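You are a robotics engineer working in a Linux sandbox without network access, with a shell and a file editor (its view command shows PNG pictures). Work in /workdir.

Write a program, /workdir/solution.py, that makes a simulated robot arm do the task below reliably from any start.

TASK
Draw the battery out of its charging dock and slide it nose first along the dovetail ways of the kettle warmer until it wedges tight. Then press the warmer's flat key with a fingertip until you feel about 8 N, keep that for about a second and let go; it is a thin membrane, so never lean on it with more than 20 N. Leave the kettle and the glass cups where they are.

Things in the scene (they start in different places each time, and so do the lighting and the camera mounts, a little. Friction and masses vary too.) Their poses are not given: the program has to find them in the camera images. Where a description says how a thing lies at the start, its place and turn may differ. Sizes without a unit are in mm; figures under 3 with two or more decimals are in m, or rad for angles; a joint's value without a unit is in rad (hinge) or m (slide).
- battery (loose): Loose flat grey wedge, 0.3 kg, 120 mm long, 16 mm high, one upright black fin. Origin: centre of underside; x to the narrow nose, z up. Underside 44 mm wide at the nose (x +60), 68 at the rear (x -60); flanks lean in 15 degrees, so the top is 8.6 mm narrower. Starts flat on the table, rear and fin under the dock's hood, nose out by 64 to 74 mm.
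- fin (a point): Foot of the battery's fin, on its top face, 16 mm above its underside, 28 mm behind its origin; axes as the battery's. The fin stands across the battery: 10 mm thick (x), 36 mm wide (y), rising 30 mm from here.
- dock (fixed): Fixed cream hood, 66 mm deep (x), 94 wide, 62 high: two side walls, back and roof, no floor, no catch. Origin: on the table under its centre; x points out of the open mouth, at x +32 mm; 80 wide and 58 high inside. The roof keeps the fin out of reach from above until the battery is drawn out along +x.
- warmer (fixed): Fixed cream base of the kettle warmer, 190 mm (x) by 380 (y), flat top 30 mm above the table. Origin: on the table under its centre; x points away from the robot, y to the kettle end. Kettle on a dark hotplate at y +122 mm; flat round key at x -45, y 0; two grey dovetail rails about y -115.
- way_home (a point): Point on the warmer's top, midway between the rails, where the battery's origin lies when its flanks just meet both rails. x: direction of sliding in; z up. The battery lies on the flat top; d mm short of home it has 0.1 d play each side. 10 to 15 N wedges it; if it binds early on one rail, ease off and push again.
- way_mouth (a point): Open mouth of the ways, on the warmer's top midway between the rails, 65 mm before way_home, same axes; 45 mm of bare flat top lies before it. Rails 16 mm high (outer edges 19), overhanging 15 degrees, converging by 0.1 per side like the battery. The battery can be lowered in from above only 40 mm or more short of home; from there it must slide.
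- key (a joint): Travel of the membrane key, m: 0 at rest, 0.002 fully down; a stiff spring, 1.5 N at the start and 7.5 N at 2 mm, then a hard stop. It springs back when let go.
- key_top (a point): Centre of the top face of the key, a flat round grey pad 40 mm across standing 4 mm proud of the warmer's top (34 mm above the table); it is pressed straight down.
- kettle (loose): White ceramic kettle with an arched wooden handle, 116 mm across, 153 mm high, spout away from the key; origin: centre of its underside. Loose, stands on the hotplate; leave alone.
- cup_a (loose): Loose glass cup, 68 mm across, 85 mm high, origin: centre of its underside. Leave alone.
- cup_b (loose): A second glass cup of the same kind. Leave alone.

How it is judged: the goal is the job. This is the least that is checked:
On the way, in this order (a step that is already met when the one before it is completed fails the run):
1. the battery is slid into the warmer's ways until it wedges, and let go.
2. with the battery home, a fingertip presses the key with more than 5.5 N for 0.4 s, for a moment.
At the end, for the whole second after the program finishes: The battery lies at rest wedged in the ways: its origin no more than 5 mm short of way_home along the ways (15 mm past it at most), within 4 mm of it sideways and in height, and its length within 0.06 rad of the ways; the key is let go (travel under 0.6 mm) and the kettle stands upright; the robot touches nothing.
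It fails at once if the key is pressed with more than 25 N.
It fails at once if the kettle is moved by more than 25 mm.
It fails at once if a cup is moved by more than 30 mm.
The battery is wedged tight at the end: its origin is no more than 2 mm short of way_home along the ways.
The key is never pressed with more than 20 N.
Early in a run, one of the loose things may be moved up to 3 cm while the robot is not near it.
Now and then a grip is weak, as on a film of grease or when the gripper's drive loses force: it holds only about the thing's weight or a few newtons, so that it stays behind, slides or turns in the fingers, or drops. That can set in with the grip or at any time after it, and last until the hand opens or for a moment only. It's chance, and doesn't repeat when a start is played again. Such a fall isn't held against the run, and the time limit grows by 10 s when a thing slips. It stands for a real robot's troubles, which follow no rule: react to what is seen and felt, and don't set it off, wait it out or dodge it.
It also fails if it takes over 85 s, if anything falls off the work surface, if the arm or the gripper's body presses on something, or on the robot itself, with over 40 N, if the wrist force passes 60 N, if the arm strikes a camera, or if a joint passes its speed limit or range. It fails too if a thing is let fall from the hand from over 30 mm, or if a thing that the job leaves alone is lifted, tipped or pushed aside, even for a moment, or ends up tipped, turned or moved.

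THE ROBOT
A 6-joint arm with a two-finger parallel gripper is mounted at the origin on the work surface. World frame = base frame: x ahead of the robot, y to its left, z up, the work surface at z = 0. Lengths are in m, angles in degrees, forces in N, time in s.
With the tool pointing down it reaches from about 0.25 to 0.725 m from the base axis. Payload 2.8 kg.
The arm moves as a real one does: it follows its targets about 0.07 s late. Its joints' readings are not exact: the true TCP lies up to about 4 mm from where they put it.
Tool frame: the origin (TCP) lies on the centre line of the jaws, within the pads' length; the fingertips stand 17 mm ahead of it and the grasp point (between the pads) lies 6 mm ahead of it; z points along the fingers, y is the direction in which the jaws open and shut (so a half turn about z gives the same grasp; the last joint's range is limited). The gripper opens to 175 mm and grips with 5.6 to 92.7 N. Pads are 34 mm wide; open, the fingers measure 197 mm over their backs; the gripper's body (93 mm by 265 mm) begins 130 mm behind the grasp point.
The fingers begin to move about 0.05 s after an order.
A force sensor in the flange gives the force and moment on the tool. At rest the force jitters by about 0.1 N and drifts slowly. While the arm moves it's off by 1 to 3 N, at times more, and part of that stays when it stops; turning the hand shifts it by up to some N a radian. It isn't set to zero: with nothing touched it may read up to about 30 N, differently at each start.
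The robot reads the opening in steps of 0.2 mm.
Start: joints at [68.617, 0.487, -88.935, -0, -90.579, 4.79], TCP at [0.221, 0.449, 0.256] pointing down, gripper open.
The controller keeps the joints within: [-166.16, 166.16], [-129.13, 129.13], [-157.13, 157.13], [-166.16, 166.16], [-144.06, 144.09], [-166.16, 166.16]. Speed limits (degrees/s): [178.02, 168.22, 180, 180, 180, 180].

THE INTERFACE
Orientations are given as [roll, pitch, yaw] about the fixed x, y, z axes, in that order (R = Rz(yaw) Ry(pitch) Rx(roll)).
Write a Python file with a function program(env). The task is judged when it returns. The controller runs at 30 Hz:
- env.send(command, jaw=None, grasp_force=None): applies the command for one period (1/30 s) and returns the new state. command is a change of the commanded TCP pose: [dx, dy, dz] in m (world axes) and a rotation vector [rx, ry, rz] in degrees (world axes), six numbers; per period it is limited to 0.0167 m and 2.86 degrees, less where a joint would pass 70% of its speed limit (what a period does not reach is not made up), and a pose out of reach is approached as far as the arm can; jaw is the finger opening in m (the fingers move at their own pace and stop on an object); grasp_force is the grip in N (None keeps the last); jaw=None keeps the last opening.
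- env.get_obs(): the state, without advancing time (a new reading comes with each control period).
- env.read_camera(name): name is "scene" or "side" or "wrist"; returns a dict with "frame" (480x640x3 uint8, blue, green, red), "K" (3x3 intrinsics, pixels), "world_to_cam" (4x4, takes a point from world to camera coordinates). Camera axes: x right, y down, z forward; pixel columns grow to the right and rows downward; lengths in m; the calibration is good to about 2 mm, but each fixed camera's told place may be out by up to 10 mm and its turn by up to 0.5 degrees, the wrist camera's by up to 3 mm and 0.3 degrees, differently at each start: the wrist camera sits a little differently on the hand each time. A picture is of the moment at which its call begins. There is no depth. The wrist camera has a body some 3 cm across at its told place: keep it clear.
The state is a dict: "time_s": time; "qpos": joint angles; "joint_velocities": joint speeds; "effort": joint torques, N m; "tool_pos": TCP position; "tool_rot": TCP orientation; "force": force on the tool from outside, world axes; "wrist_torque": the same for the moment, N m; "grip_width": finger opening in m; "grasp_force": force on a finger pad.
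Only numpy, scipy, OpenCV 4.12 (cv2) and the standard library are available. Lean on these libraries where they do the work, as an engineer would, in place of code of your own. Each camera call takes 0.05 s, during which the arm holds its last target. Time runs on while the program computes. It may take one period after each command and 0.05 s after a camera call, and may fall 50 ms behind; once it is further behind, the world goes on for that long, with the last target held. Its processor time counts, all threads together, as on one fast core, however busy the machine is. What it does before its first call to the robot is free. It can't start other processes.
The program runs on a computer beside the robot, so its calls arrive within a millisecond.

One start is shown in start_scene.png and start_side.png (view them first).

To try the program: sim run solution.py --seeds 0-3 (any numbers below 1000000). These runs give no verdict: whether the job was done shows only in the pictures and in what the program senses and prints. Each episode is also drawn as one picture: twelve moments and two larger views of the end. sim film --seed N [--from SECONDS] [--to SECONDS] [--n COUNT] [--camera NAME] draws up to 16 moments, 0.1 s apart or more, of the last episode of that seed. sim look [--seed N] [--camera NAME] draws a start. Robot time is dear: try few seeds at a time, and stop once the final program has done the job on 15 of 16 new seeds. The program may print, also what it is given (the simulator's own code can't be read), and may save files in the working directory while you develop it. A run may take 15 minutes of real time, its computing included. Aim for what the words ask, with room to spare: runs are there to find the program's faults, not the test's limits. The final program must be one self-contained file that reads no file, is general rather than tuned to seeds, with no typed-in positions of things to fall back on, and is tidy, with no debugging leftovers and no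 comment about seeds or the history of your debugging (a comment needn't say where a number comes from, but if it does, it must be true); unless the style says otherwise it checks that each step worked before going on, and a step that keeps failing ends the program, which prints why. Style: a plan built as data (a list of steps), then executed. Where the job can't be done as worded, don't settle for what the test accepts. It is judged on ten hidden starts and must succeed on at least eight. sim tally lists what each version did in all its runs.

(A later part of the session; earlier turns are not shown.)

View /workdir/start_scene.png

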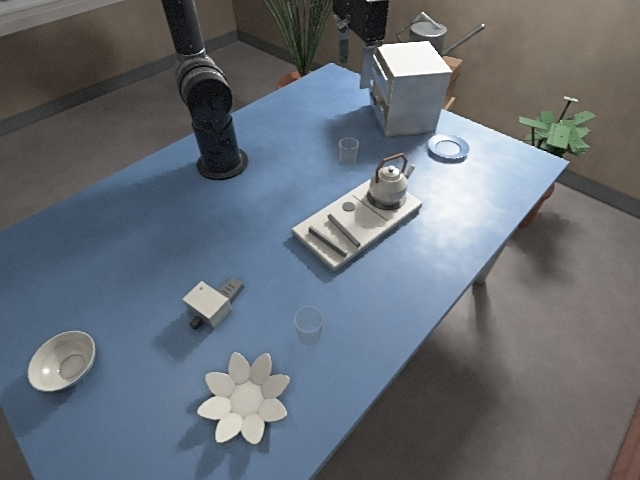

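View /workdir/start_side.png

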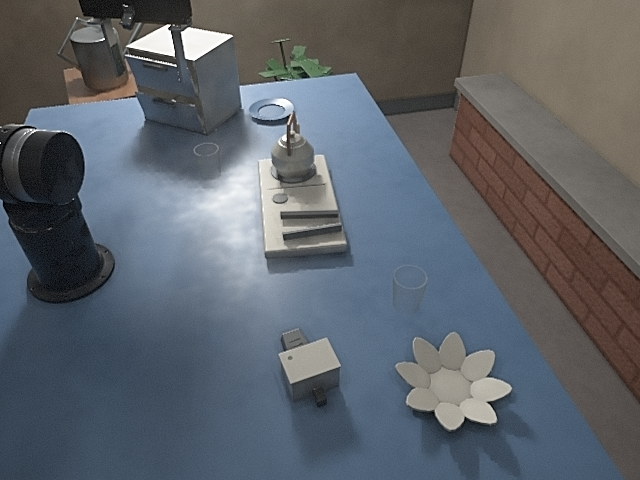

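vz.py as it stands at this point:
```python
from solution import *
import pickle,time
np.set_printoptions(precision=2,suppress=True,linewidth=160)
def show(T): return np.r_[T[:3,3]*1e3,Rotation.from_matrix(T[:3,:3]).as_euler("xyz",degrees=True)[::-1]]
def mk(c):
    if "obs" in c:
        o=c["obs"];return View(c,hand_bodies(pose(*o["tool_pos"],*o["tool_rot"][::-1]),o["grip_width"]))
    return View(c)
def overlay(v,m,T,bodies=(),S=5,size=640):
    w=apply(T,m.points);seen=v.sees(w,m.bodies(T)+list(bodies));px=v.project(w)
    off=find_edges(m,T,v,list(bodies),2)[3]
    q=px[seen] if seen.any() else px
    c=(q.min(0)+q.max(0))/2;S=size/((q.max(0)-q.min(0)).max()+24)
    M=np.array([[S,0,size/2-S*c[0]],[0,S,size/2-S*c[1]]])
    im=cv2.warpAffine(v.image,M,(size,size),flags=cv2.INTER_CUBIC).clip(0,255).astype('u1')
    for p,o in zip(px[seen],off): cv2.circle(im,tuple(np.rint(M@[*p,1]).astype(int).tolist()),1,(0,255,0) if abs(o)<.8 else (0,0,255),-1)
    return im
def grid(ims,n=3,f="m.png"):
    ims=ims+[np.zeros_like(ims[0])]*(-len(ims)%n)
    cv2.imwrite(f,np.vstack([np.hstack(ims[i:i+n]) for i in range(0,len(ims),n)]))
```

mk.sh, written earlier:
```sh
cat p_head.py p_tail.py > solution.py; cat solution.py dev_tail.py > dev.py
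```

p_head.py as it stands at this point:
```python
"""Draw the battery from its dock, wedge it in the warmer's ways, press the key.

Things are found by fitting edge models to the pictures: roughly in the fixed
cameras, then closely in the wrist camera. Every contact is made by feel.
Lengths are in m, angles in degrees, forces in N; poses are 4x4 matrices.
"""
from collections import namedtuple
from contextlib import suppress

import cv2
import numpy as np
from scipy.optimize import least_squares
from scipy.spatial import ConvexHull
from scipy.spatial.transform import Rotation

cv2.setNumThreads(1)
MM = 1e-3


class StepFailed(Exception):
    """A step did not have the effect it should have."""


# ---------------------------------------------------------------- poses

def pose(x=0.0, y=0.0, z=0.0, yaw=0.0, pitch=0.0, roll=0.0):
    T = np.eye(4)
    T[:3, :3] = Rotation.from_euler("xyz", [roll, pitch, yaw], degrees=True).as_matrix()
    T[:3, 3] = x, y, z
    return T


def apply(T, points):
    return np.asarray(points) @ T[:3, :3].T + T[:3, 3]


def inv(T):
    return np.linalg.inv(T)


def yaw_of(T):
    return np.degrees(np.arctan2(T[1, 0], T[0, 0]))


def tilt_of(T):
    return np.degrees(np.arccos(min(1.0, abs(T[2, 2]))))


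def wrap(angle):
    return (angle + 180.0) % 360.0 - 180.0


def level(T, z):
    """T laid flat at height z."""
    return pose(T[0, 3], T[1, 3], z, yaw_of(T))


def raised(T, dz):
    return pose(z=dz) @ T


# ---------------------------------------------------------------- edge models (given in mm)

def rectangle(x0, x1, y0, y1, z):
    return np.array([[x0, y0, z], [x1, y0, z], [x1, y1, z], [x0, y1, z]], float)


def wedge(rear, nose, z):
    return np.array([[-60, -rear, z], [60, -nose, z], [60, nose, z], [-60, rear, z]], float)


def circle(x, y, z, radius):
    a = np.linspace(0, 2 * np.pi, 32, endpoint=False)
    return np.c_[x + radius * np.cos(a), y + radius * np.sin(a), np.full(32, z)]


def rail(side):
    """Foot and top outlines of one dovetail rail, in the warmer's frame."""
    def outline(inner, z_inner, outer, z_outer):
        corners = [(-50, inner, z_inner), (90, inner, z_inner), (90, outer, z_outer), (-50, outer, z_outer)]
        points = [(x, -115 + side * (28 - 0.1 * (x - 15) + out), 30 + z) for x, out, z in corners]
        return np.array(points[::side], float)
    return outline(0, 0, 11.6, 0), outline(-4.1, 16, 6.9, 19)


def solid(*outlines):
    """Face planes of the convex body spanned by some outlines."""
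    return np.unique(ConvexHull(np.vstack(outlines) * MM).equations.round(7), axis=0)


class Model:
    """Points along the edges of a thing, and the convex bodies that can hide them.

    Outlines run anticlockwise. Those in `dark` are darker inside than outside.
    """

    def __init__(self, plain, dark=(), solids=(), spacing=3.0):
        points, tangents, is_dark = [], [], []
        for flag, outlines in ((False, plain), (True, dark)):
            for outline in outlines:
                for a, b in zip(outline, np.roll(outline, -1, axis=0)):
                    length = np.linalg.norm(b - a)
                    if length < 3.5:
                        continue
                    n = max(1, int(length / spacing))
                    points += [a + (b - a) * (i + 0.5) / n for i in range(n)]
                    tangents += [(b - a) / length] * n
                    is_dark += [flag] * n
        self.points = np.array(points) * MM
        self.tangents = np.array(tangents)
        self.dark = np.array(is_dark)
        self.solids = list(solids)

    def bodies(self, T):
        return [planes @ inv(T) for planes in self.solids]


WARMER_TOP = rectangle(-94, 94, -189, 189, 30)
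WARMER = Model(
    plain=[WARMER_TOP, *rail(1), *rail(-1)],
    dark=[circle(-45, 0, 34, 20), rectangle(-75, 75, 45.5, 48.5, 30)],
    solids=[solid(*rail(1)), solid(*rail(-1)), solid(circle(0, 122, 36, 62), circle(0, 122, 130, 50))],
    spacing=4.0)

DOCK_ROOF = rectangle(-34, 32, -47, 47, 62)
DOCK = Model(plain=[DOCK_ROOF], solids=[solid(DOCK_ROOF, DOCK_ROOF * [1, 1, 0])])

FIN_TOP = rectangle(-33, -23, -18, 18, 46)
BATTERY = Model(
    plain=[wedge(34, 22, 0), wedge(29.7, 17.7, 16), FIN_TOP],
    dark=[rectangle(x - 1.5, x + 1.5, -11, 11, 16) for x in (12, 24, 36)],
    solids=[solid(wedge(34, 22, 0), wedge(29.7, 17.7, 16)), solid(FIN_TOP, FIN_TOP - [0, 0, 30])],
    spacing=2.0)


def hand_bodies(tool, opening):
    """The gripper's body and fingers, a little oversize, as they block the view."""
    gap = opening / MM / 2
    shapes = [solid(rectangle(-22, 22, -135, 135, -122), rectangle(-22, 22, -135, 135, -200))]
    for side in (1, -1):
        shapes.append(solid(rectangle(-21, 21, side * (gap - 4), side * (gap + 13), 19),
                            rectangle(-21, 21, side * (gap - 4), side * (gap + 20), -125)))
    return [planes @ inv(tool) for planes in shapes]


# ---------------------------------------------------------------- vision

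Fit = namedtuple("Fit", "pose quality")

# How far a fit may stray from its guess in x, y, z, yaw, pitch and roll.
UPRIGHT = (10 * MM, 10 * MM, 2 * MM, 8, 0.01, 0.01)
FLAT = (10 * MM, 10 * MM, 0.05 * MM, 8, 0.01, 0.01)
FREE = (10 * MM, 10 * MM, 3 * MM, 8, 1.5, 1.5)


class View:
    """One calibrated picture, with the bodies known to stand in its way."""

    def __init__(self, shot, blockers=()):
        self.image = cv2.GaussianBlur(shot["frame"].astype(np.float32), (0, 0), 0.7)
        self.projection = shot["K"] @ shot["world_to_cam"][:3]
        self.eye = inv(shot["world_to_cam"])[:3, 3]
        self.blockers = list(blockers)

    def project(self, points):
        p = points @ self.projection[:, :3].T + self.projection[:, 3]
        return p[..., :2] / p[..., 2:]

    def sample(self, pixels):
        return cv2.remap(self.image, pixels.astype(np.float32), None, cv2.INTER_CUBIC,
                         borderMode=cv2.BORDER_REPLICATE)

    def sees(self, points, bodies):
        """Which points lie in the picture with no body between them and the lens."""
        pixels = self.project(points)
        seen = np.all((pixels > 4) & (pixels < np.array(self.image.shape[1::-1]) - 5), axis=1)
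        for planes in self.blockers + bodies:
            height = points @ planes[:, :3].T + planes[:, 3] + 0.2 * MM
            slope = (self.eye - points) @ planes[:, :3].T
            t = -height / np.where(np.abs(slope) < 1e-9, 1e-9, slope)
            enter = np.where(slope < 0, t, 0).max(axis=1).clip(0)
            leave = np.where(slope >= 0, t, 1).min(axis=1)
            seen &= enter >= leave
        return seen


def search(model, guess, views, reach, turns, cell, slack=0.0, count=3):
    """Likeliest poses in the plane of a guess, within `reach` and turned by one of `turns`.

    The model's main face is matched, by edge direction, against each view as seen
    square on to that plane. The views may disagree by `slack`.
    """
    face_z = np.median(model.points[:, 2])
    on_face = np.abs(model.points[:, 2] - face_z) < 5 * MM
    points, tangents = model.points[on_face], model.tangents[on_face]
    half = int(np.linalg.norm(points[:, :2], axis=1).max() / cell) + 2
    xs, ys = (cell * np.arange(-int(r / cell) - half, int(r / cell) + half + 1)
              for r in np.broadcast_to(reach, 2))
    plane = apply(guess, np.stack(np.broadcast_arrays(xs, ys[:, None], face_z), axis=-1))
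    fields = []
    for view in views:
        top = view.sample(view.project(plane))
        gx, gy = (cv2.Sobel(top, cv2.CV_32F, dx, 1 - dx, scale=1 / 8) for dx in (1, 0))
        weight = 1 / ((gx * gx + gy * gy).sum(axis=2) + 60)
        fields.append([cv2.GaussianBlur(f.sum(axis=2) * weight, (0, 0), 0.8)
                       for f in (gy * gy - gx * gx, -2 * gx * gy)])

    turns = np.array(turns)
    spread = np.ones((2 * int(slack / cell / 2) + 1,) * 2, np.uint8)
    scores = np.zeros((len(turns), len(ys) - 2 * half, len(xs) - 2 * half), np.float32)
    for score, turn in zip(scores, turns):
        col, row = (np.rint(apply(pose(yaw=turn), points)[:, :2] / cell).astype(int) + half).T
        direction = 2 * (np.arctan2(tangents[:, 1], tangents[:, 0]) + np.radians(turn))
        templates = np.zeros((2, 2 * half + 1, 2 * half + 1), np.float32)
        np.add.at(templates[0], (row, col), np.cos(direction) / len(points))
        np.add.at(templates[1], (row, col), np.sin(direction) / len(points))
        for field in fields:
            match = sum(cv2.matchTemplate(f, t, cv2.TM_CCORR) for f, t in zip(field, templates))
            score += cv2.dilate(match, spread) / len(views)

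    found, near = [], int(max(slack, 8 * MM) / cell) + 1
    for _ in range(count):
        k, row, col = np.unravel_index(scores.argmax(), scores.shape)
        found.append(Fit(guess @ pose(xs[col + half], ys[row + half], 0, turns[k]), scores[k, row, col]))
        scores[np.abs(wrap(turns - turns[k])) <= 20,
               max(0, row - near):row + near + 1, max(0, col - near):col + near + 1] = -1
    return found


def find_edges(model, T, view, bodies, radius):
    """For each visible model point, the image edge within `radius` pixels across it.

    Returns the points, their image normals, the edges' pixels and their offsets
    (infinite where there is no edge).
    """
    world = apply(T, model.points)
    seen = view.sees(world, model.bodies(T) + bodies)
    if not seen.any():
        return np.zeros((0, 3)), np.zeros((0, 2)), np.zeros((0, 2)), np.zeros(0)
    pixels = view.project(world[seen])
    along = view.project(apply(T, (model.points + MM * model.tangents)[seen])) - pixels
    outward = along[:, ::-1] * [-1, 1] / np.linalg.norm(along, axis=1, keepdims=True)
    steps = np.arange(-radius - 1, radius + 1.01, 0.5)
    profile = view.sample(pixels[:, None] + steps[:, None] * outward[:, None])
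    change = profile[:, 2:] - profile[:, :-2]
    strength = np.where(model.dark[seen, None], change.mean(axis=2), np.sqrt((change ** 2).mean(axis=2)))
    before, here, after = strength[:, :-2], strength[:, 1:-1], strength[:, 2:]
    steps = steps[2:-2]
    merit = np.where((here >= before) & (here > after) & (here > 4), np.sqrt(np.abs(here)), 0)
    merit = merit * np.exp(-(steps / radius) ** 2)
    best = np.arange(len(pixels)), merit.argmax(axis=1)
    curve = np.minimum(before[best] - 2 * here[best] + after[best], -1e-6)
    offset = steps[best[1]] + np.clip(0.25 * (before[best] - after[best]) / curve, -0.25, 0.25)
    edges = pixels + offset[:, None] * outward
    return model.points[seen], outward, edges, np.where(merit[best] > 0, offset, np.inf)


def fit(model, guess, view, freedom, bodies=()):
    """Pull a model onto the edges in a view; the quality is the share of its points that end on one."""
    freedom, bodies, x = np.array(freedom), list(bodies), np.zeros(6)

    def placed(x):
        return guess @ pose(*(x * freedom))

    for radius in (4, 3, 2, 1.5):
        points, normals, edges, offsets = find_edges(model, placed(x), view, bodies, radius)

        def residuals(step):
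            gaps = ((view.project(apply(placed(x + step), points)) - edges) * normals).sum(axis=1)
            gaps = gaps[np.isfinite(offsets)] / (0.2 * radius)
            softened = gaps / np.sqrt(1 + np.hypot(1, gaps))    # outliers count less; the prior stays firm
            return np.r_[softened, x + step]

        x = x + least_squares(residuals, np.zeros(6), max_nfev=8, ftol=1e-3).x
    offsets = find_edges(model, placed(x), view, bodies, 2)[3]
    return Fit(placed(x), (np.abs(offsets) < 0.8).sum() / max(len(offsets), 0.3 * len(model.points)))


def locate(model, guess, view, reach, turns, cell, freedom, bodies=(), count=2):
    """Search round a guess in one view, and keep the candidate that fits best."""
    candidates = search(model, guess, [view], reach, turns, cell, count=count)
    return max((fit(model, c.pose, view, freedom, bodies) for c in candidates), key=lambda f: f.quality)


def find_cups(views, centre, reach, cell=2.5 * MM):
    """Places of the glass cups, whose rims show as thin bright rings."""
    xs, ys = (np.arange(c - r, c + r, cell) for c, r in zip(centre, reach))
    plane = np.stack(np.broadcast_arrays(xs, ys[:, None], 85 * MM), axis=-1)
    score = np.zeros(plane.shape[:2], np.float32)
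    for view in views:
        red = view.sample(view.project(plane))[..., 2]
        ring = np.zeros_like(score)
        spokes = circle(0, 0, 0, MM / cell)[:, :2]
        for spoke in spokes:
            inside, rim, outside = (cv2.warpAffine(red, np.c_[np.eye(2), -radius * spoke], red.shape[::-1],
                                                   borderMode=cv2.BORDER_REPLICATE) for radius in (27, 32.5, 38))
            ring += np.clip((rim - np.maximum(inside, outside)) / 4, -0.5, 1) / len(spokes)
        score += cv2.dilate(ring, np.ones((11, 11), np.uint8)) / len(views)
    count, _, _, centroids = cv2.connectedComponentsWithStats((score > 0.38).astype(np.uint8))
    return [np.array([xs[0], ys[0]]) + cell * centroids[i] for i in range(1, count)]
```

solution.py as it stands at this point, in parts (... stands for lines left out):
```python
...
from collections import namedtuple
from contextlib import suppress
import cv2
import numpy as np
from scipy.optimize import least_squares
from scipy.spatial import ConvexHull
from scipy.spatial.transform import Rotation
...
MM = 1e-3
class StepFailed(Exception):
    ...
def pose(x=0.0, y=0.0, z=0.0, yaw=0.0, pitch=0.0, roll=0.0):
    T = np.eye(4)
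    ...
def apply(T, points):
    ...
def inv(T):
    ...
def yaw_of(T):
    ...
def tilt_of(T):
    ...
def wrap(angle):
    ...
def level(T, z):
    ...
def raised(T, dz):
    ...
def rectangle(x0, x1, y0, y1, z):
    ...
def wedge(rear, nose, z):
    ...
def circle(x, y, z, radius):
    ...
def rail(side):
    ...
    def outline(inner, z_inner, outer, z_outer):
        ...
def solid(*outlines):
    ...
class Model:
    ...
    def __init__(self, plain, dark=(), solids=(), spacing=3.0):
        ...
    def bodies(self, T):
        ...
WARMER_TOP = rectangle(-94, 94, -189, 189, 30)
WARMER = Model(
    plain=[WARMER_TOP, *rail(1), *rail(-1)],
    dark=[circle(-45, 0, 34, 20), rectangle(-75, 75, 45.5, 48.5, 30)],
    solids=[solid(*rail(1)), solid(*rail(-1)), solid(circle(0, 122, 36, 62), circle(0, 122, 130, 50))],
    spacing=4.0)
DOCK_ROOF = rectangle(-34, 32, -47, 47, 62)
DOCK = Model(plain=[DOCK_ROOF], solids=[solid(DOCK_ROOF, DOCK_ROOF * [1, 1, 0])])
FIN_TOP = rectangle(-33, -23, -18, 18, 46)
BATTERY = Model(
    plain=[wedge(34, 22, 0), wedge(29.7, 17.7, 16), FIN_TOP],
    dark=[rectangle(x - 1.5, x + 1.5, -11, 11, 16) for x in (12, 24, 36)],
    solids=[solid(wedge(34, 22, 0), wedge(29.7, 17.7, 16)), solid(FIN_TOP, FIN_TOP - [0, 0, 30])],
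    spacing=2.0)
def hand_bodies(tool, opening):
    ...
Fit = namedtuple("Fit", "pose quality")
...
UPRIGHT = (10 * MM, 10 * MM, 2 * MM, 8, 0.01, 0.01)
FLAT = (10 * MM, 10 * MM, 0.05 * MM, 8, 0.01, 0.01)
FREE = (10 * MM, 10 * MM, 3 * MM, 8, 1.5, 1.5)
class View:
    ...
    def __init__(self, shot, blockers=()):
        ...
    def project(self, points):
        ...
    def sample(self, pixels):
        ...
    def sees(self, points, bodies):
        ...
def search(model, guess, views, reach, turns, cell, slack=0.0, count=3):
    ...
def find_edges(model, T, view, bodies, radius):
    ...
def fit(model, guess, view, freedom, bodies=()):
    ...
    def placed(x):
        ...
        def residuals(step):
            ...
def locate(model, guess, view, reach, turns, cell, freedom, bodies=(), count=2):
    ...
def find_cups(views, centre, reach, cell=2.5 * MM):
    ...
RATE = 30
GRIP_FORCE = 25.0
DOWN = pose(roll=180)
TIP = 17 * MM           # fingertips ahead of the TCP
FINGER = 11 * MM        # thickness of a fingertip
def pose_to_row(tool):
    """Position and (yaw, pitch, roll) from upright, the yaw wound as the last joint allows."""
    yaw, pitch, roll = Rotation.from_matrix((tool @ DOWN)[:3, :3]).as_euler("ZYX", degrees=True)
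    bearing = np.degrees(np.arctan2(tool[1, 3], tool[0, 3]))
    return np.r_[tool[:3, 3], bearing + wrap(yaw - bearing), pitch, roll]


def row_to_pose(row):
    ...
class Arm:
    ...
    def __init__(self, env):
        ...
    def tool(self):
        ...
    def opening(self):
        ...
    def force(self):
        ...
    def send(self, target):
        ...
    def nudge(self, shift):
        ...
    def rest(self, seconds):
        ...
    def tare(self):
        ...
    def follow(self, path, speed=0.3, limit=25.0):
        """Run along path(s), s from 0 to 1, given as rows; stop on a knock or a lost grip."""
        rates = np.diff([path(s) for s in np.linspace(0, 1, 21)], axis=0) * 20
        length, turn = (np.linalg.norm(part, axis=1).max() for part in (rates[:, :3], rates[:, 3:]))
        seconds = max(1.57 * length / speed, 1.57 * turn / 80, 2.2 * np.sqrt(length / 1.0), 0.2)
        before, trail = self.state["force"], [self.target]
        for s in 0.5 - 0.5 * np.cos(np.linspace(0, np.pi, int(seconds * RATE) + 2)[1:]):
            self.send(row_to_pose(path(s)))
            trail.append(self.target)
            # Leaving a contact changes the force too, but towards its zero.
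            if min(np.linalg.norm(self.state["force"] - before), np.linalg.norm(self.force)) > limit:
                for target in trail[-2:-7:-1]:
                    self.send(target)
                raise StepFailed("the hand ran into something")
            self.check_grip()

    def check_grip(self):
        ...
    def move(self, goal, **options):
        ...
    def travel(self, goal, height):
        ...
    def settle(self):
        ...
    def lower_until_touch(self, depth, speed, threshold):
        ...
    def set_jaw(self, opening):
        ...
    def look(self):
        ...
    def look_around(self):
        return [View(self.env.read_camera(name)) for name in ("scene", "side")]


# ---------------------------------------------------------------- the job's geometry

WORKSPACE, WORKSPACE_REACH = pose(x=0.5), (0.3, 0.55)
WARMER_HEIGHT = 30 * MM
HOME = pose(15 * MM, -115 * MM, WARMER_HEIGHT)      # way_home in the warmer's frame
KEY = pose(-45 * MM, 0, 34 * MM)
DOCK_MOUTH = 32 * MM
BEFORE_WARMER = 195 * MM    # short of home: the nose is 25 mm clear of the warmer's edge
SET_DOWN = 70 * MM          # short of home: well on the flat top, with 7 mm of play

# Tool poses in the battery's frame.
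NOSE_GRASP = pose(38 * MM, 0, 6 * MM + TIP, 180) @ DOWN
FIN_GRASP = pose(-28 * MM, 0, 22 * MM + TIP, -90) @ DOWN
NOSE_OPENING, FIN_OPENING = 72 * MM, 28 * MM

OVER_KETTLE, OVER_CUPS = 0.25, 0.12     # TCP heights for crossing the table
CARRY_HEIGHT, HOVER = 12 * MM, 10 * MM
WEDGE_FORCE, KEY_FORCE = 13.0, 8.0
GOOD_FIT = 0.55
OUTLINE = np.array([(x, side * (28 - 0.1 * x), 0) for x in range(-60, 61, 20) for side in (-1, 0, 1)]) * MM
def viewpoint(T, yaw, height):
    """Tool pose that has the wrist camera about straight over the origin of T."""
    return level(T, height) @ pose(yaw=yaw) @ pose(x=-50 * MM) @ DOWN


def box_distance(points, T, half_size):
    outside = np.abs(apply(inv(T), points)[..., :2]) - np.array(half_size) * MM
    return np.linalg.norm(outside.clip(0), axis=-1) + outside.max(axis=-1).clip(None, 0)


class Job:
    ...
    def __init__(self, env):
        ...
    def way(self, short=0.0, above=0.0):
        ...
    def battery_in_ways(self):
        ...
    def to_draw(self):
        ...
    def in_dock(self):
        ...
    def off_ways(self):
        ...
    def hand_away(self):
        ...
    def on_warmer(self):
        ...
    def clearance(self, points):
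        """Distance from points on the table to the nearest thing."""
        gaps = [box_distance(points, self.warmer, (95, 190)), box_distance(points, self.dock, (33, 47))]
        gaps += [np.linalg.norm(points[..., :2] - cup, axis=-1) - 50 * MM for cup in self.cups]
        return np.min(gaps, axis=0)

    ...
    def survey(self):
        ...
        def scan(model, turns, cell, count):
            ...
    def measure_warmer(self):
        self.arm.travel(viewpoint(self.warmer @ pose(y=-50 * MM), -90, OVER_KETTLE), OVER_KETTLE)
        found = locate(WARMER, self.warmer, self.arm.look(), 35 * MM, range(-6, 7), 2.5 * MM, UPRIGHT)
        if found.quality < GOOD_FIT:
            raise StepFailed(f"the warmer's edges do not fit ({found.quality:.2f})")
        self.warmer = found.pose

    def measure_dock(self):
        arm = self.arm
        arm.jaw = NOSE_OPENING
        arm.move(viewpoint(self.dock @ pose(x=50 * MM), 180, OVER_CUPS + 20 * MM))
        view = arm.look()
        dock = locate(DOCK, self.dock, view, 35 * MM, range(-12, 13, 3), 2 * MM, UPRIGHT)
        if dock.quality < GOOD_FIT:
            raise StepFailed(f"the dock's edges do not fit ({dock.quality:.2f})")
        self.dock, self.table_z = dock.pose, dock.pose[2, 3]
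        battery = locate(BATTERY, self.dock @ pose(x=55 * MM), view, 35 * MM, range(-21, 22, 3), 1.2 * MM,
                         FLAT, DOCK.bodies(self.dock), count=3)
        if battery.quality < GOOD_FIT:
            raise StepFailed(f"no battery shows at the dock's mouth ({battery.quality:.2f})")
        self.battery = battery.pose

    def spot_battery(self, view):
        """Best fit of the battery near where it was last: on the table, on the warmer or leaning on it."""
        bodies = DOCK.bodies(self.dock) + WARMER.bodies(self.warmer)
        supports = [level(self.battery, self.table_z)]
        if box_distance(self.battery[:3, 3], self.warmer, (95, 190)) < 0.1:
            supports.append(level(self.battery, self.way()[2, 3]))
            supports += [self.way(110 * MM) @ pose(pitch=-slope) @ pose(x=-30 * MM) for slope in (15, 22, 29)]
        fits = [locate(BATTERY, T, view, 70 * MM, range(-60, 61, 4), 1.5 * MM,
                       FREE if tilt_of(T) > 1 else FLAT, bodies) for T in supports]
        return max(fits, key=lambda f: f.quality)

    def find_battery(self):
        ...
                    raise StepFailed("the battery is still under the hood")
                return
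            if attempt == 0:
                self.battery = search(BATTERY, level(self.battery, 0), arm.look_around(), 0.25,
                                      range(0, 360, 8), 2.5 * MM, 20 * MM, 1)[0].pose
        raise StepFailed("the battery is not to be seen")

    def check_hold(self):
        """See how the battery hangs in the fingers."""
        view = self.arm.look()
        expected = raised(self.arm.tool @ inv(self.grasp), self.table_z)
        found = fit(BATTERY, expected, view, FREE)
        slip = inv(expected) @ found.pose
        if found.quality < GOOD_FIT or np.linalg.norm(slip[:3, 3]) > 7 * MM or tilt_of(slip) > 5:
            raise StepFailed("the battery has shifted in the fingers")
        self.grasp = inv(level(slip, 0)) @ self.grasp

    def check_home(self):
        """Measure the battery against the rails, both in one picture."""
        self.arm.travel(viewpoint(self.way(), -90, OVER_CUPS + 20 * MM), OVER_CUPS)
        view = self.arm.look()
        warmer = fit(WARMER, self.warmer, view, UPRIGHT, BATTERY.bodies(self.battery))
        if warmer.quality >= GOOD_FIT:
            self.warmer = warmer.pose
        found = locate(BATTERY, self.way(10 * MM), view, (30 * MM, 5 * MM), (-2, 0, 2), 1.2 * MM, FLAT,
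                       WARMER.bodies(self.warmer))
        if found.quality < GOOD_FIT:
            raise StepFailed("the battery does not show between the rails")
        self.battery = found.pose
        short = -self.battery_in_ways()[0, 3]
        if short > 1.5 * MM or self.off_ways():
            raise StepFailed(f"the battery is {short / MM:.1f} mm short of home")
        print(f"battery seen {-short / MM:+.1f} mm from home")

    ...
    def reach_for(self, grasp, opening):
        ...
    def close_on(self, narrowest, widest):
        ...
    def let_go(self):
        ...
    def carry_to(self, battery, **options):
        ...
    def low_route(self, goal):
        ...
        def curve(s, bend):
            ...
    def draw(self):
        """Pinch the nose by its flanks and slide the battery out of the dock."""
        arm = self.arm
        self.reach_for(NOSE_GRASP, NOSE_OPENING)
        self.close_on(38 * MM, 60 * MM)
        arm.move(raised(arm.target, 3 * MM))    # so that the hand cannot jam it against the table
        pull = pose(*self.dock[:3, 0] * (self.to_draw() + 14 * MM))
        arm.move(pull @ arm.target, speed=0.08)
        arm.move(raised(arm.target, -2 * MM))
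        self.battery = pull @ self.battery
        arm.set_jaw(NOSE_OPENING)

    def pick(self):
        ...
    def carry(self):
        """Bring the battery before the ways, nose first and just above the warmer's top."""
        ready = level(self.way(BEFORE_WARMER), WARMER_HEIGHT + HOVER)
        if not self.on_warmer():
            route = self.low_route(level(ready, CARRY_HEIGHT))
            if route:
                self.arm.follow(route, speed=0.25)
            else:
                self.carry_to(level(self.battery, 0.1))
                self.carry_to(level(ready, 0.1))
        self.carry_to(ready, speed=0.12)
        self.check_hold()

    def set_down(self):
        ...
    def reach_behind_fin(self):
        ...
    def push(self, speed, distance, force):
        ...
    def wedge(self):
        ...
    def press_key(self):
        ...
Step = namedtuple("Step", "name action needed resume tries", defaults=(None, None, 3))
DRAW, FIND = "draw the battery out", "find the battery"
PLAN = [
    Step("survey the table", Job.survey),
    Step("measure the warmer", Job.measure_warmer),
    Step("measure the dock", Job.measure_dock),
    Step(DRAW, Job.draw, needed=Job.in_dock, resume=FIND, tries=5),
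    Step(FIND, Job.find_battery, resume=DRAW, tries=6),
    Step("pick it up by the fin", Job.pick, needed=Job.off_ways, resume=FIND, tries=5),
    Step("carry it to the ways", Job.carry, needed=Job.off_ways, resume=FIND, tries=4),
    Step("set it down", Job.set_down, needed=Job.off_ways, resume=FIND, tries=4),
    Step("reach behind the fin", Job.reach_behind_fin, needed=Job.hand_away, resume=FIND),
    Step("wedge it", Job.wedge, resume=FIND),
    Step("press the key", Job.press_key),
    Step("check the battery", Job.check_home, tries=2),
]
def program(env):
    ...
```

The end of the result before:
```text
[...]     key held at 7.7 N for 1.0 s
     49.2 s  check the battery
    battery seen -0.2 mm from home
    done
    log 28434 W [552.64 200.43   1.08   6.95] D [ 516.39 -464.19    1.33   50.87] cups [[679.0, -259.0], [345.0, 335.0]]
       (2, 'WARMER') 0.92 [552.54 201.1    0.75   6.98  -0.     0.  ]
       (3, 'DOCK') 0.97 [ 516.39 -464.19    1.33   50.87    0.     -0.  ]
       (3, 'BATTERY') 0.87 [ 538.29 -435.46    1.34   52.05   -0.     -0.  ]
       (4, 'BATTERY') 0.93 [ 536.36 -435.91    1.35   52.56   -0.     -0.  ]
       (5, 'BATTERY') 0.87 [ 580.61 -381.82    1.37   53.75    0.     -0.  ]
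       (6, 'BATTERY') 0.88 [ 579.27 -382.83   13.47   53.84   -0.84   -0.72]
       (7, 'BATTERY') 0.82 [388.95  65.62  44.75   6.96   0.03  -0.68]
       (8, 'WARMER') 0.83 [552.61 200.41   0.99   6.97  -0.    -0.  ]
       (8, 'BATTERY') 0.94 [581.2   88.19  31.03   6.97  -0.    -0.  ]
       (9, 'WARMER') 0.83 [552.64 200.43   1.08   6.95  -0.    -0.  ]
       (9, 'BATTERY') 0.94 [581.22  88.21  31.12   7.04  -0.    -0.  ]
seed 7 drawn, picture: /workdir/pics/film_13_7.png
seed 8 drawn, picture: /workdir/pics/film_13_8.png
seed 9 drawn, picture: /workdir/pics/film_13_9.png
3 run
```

```bash
cd /workdir; cat > t4.py <<'E'
from vz import *
import glob
ims=[]
for f in sorted(glob.glob("data/log_*.pkl")):
    L=pickle.load(open(f,"rb"));views=[View(c) for c in L["shots"][:2]]
    def scan(model, turns, cell, count): return search(model, WORKSPACE, views, WORKSPACE_REACH, turns, cell, 20 * MM, count)
    W=[T for n,i,g,T,q,b in L["fits"] if n=="WARMER" and q>.7][0];D=[T for n,i,g,T,q,b in L["fits"] if n=="DOCK" and q>.8][0]
    w=scan(WARMER, range(-88, 89, 4), 4 * MM, 2);docks=[]
    for roof in scan(DOCK, range(0, 180, 6), 3 * MM, 3):
        for T in (roof.pose, roof.pose @ pose(yaw=180)):
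            nose = search(BATTERY, T @ pose(x=50 * MM), views, 20 * MM, (-5, 0, 5), 2 * MM, 20 * MM, 1)
            docks.append((round(float(roof.quality+nose[0].quality),2),round(float(roof.quality),2),show(inv(D)@T)[[0,1,3]].round()))
    docks.sort(key=lambda a:-a[0])
    print(f[9:-4],np.array([c.quality for c in w]),show(inv(W)@w[0].pose)[[0,1,3]].round(),docks[:3])
    S=np.array(L["steps"]);im=np.full((600,380,3),255,'u1');px=lambda p:np.rint(np.c_[(p[...,0]-.15)*550,(0.5-p[...,1])*550]).astype('i4')
    cv2.polylines(im,[px(apply(W,WARMER_TOP*MM)),px(apply(D,DOCK_ROOF*MM))],True,(0,0,0))
    for c in find_cups(views,WORKSPACE[:2,3],WORKSPACE_REACH): cv2.circle(im,px(c[None])[0].tolist(),19,(255,0,0))
    for r in S[::6]:
        if .008<r[10]<.012 or .04<r[10]<.047: 
            T=pose(*r[4:7],r[15]-r[20])@DOWN@inv(FIN_GRASP if r[10]<.02 else NOSE_GRASP)
            cv2.polylines(im,[px(apply(T,wedge(34,22,0)*MM))],True,(0,0,255))
    ims.append(im)
grid(ims,5)
E
python3 t4.py; sim film --seed 9 --from 46 --to 48.5 --n 4 --camera wrist
```

View /workdir/m.png

```text
16112 [0.57 0.47] [  3. -21.   1.] [(1.05, 0.75, array([-8., -8.,  2.])), (0.94, 0.75, array([  -8.,   -8., -178.])), (0.67, 0.4, array([  2., -31.,   2.]))]
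23249 [0.56 0.51] [-14.  -2.   2.] [(1.07, 0.78, array([-10.,  16.,  -0.])), (0.94, 0.78, array([-10.,  16., 180.])), (0.84, 0.57, array([-3., -7., -0.]))]
27058 [0.67 0.58] [ -9. -17.   1.] [(1.16, 0.75, array([-7., 12., -2.])), (0.93, 0.51, array([-15., -11.,  -2.])), (0.88, 0.75, array([ -7.,  12., 178.]))]
28434 [0.59 0.52] [-13.   0.   1.] [(1.06, 0.76, array([-11.,   8.,  -3.])), (0.95, 0.76, array([-11.,   8., 177.])), (0.75, 0.45, array([ 5., 25., -3.]))]
28700 [0.6 0.5] [-13.  -6.   1.] [(1.15, 0.75, array([-3., 18., -3.])), (0.9, 0.5, array([-7., -6., -3.])), (0.87, 0.75, array([ -3.,  18., 177.]))]
28875 [0.62 0.52] [-8. -3.  0.] [(1.06, 0.78, array([-9.,  7.,  2.])), (0.97, 0.78, array([  -9.,    7., -178.])), (0.76, 0.5, array([ -1., -16.,   2.]))]
32473 [0.61 0.51] [-2. -5.  1.] [(1.12, 0.82, array([-5.,  2.,  0.])), (1.05, 0.82, array([  -5.,    2., -180.])), (0.83, 0.54, array([18.,  7.,  0.]))]
35320 [0.62 0.48] [-1. -4. -2.] [(1.18, 0.8, array([3., 6., 1.])), (0.93, 0.56, array([ -8., -15.,   1.])), (0.89, 0.8, array([   3.,    6., -179.]))]
56375 [0.63 0.54] [-14.  -7.  -2.] [(1.02, 0.77, array([-14.,  11.,  -4.])), (0.9, 0.77, array([-14.,  11., 176.])), (0.69, 0.48, array([-12., -14.,   2.]))]
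9128 [0.57 0.48] [ -6. -13.   1.] [(1.14, 0.79, array([-6., 12.,  0.])), (0.98, 0.63, array([-11., -12.,   0.])), (0.93, 0.79, array([  -6.,   12., -180.]))]
picture: /workdir/pics/part_2_9.png
```

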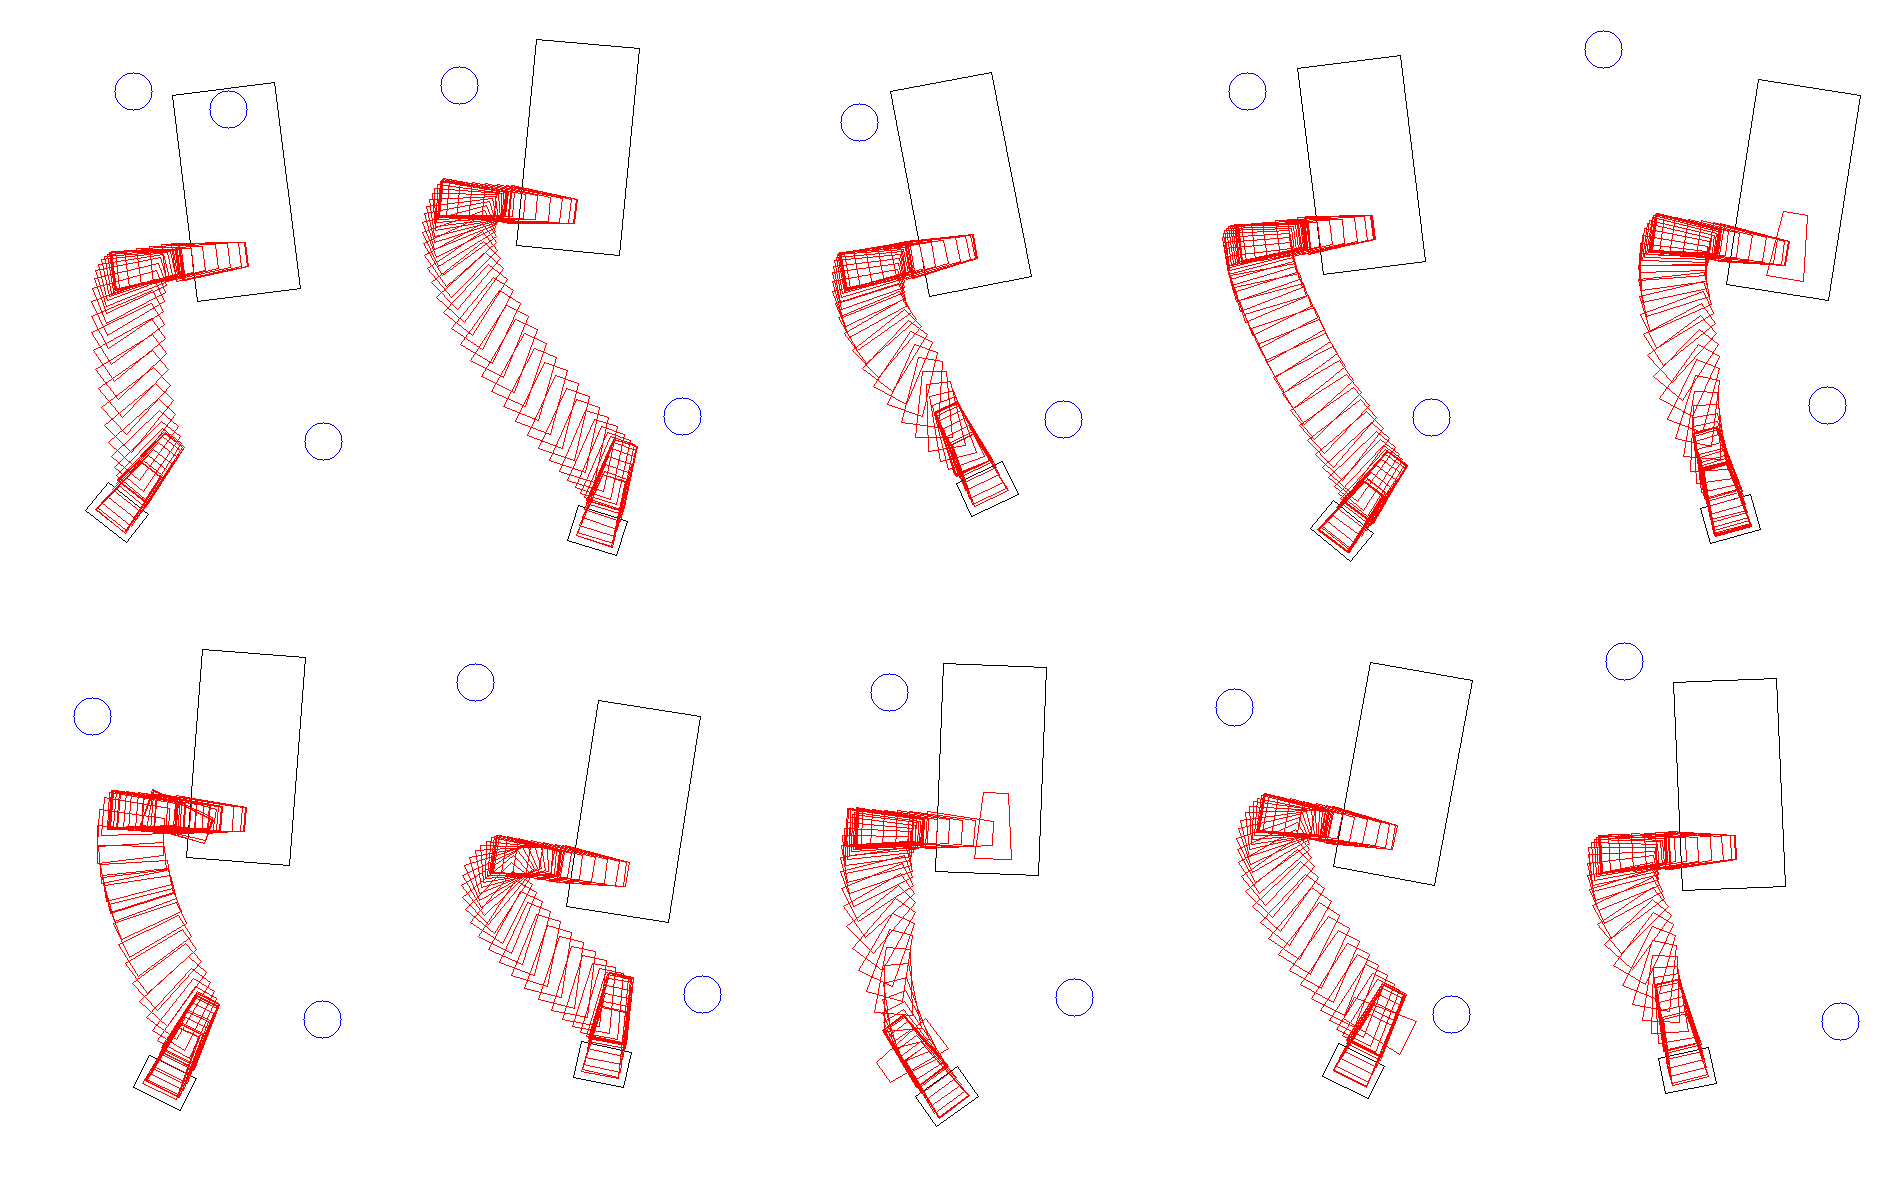

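View /workdir/pics/part_2_9.png

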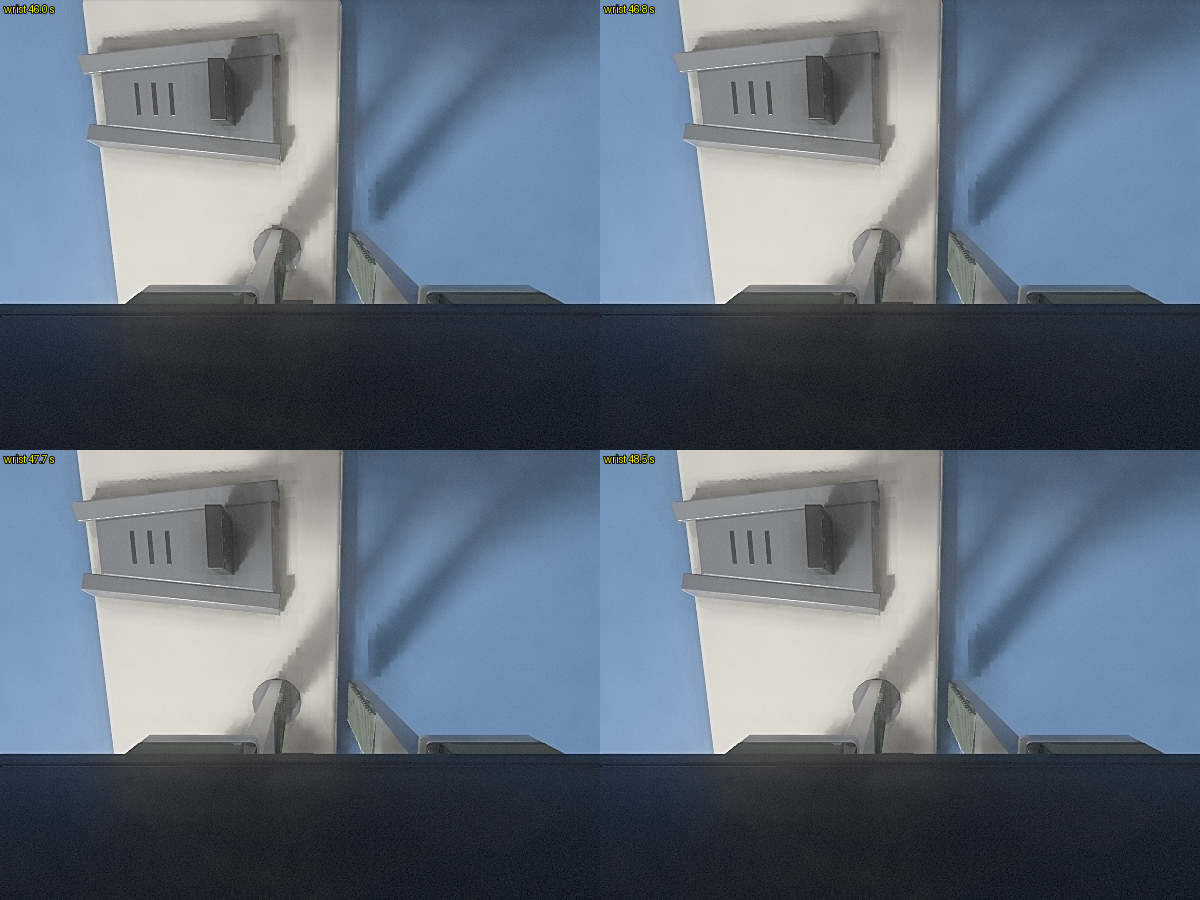

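```bash
cd /workdir; python3 - <<'E'
def rep(a,b):
    global s
    assert s.count(a)==1,a
    s=s.replace(a,b)
s=open('p_tail.py').read()
rep('''    return level(T, height) @ pose(yaw=yaw) @ pose(x=-50 * MM) @ DOWN
''','''    if abs(wrap(yaw_of(T) + yaw - bearing_of(T))) > 145:    # too near the last joint's limit
        yaw += 180
    return level(T, height) @ pose(yaw=yaw) @ pose(x=-50 * MM) @ DOWN
''')
rep("    bearing = np.degrees(np.arctan2(tool[1, 3], tool[0, 3]))\n","    bearing = bearing_of(tool)\n")
rep("self.arm.look(), 35 * MM, range(-6, 7)","self.arm.look(), 60 * MM, range(-6, 7)")
a=s.index("        self.dock, self.table_z =");b=s.index("    def spot_battery")
s=s[:a]+'''        ends = (dock.pose, dock.pose @ pose(x=-2 * MM, yaw=180))
        noses = [locate(BATTERY, T @ pose(x=55 * MM), view, 35 * MM, range(-21, 22, 3), 1.2 * MM,
                        FLAT, DOCK.bodies(T)) for T in ends]
        best = np.argmax([nose.quality for nose in noses])
        if noses[best].quality < GOOD_FIT:
            raise StepFailed(f"no battery shows at the dock's mouth ({noses[best].quality:.2f})")
        self.dock, self.battery, self.table_z = ends[best], noses[best].pose, dock.pose[2, 3]

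'''+s[b:]
rep("dock = locate(DOCK, self.dock, view, 35 * MM","dock = locate(DOCK, self.dock, view, 45 * MM")
a=s.index("    def spot_battery");b=s.index("    def check_hold")
s=s[:a]+'''    def spot_battery(self, near, yaw):
        """Look from above for the battery: on the table, on the warmer or leaning on its edge."""
        self.arm.travel(viewpoint(near, yaw, OVER_CUPS), OVER_CUPS)
        view = self.arm.look()
        bodies = DOCK.bodies(self.dock) + WARMER.bodies(self.warmer)
        supports = [level(near, self.table_z)]
        if box_distance(near[:3, 3], self.warmer, WARMER_HALF) < 0.1:
            supports.append(level(near, self.way()[2, 3]))
            supports += [self.way(TO_EDGE) @ pose(pitch=-slope) @ pose(x=-30 * MM) for slope in (15, 22, 29)]
        fits = [locate(BATTERY, T, view, 70 * MM, range(-60, 61, 4), 1.5 * MM,
                       FREE if tilt_of(T) > 1 else FLAT, bodies) for T in supports]
        return max(fits, key=lambda f: f.quality)

    def likely_places(self):
        """Where the battery was last, then where the fixed cameras see something like it."""
        yield self.battery
        for place in search(BATTERY, WORKSPACE, self.arm.look_around(), WORKSPACE_REACH,
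                            range(0, 360, 8), 2.5 * MM, 20 * MM, 6):
            if self.clearance(place.pose[:3, 3]) > 15 * MM and np.linalg.norm(place.pose[:2, 3]) < 0.72:
                yield place.pose

    def find_battery(self):
        """Let go of the battery if it is held, and see that it lies clear of the dock."""
        self.let_go()
        yaw = 180 if self.in_dock() else -90    # as for the grasp that should come next
        for place in self.likely_places():
            found = self.spot_battery(place, yaw)
            if found.quality >= GOOD_FIT:
                self.battery = found.pose
                break
        else:
            raise StepFailed("the battery is not to be seen")
        if self.in_dock():
            raise StepFailed("the battery is still under the hood")

'''+s[b:]
s=s.replace("(95, 190)","WARMER_HALF").replace("self.dock, (33, 47)","self.dock, DOCK_HALF")
rep("WARMER_HEIGHT = 30 * MM\n","WARMER_HALF, DOCK_HALF = (95 * MM, 190 * MM), (34 * MM, 47 * MM)\nWARMER_HEIGHT = 30 * MM\n")
rep("- np.array(half_size) * MM","- half_size")
rep("SET_DOWN = 70","TO_EDGE = 110 * MM          # short of home: the warmer's edge\nSET_DOWN = 70")
rep("if short > 1.5 * MM","if short > 2 * MM")
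rep('''        arm.set_jaw(NOSE_OPENING)
''','''        arm.set_jaw(arm.opening + 14 * MM)
''')
rep('''            route = self.low_route(''','''            self.cups += find_cups(self.arm.look_around(), WORKSPACE[:2, 3], WORKSPACE_REACH)
            route = self.low_route(''')
rep("np.sqrt(length / 1.0)","np.sqrt(length)")
open('p_tail.py','w').write(s)
s=open('p_head.py').read()
rep("def tilt_of","def bearing_of(T):\n    return np.degrees(np.arctan2(T[1, 3], T[0, 3]))\n\n\ndef tilt_of")
open('p_head.py','w').write(s)
E
sh mk.sh
(cat dev.py hook.py; cat <<'E'
CASES=[(lambda x,y,z: y>-0.3,100,0.06)]
_cg=Arm.check_grip
_sv=Job.survey
def _flip(self): _sv(self); self.dock=self.dock@pose(yaw=180)
PLAN[0]=PLAN[0]._replace(action=_flip)
Arm.check_grip=lambda self: None if _st["done"] and self.env.job.arm.state["time_s"]<33 else _cg(self)
E
) > dropC.py
sim run dropC.py --seeds 10
cat > t5.py <<'E'
from vz import *
ST=Model(plain=[],dark=[rectangle(x - 1.3, x + 1.3, -11, 11, 16) for x in (12, 24, 36)],spacing=2.)
for f in("27058","28700","56375"):
    L=pickle.load(open(f"data/log_{f}.pkl","rb"))
    n,i,g,W,q,b=[x for x in L["fits"] if x[0]=="WARMER"][-1];v=mk(L["shots"][i]);W=fit(WARMER,W,v,UPRIGHT,b).pose
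    print(f,show(inv(W@HOME)@fit(ST,W@HOME,v,FLAT).pose))
E
python3 t5.py
```

```text
seed 10: ran (65.02 s, 1.47 s of it while the program computed)
  peaks (forces smoothed over 0.04 s; joint_speed as a share of its limit): {'wrist_N': 13.84, 'joint_speed': 0.57}
  printed:
      0.0 s  survey the table
      0.0 s  measure the warmer
      3.8 s  measure the dock
      7.7 s  draw the battery out
     15.4 s  find the battery
     18.2 s  pick it up by the fin
     21.5 s  carry it to the ways
       >> test release at -0.09 -0.299 -0.016
    'carry it to the ways' failed: the battery has shifted in the fingers
     26.6 s  find the battery
     35.4 s  pick it up by the fin
     38.7 s  carry it to the ways
     43.8 s  set it down
     47.0 s  wedge it
    battery seen -0.6 mm from home
     55.8 s  press the key
    key held at 7.9 N for 1.0 s
     62.0 s  check the battery
    battery seen -0.5 mm from home
    done
    log 54280 W [591.11  55.    -1.53  -7.36] D [ 408.22 -445.14   -0.5    56.58] cups [[670.0, -246.0], [332.0, 380.0], [670.0, -246.0], [338.0, 367.0], [670.0, -246.0], [341.0, 371.0]]
       (2, 'WARMER') 0.88 [591.7   55.85  -1.86  -7.34  -0.     0.  ]
       (3, 'DOCK') 1.0 [ 407.12 -446.81   -0.5  -123.42   -0.      0.  ]
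       (3, 'BATTERY') 0.76 [ 430.63 -409.66   -0.5    58.36   -0.      0.  ]
       (4, 'BATTERY') 0.84 [ 466.8  -353.06   -0.48   60.28   -0.     -0.  ]
       (5, 'BATTERY') 0.95 [ 467.5  -350.6    10.43   60.21   -1.78   -1.  ]
       (8, 'BATTERY') 0.06 [404.5  -35.77  41.19  -7.64  -0.18  -0.  ]
       (9, 'BATTERY') 0.23 [486.43 -91.9   27.15 -10.65 -13.99  -2.37]
       (12, 'BATTERY') 0.83 [ 461.67 -340.98   -0.51   58.39   -0.     -0.  ]
       (13, 'BATTERY') 0.93 [ 462.2  -339.58   13.24   58.59    0.12   -1.06]
       (16, 'BATTERY') 0.91 [399.55 -34.33  39.7   -7.08   2.64  -0.19]
       (17, 'WARMER') 0.87 [591.14  55.02  -1.52  -7.37  -0.     0.  ]
       (17, 'BATTERY') 0.95 [590.72 -60.79  28.56  -7.38  -0.     0.  ]
       (18, 'WARMER') 0.86 [591.11  55.    -1.53  -7.36  -0.    -0.  ]
       (18, 'BATTERY') 0.92 [590.74 -60.76  28.55  -7.45  -0.    -0.  ]
seed 10 drawn, picture: /workdir/pics/film_14_10.png
1 run
27058 [-0.82 -0.01  0.    0.83 -0.   -0.  ]
28700 [-0.02 -0.    0.   -0.08 -0.   -0.  ]
56375 [-0.27 -0.    0.    0.24 -0.   -0.  ]
```

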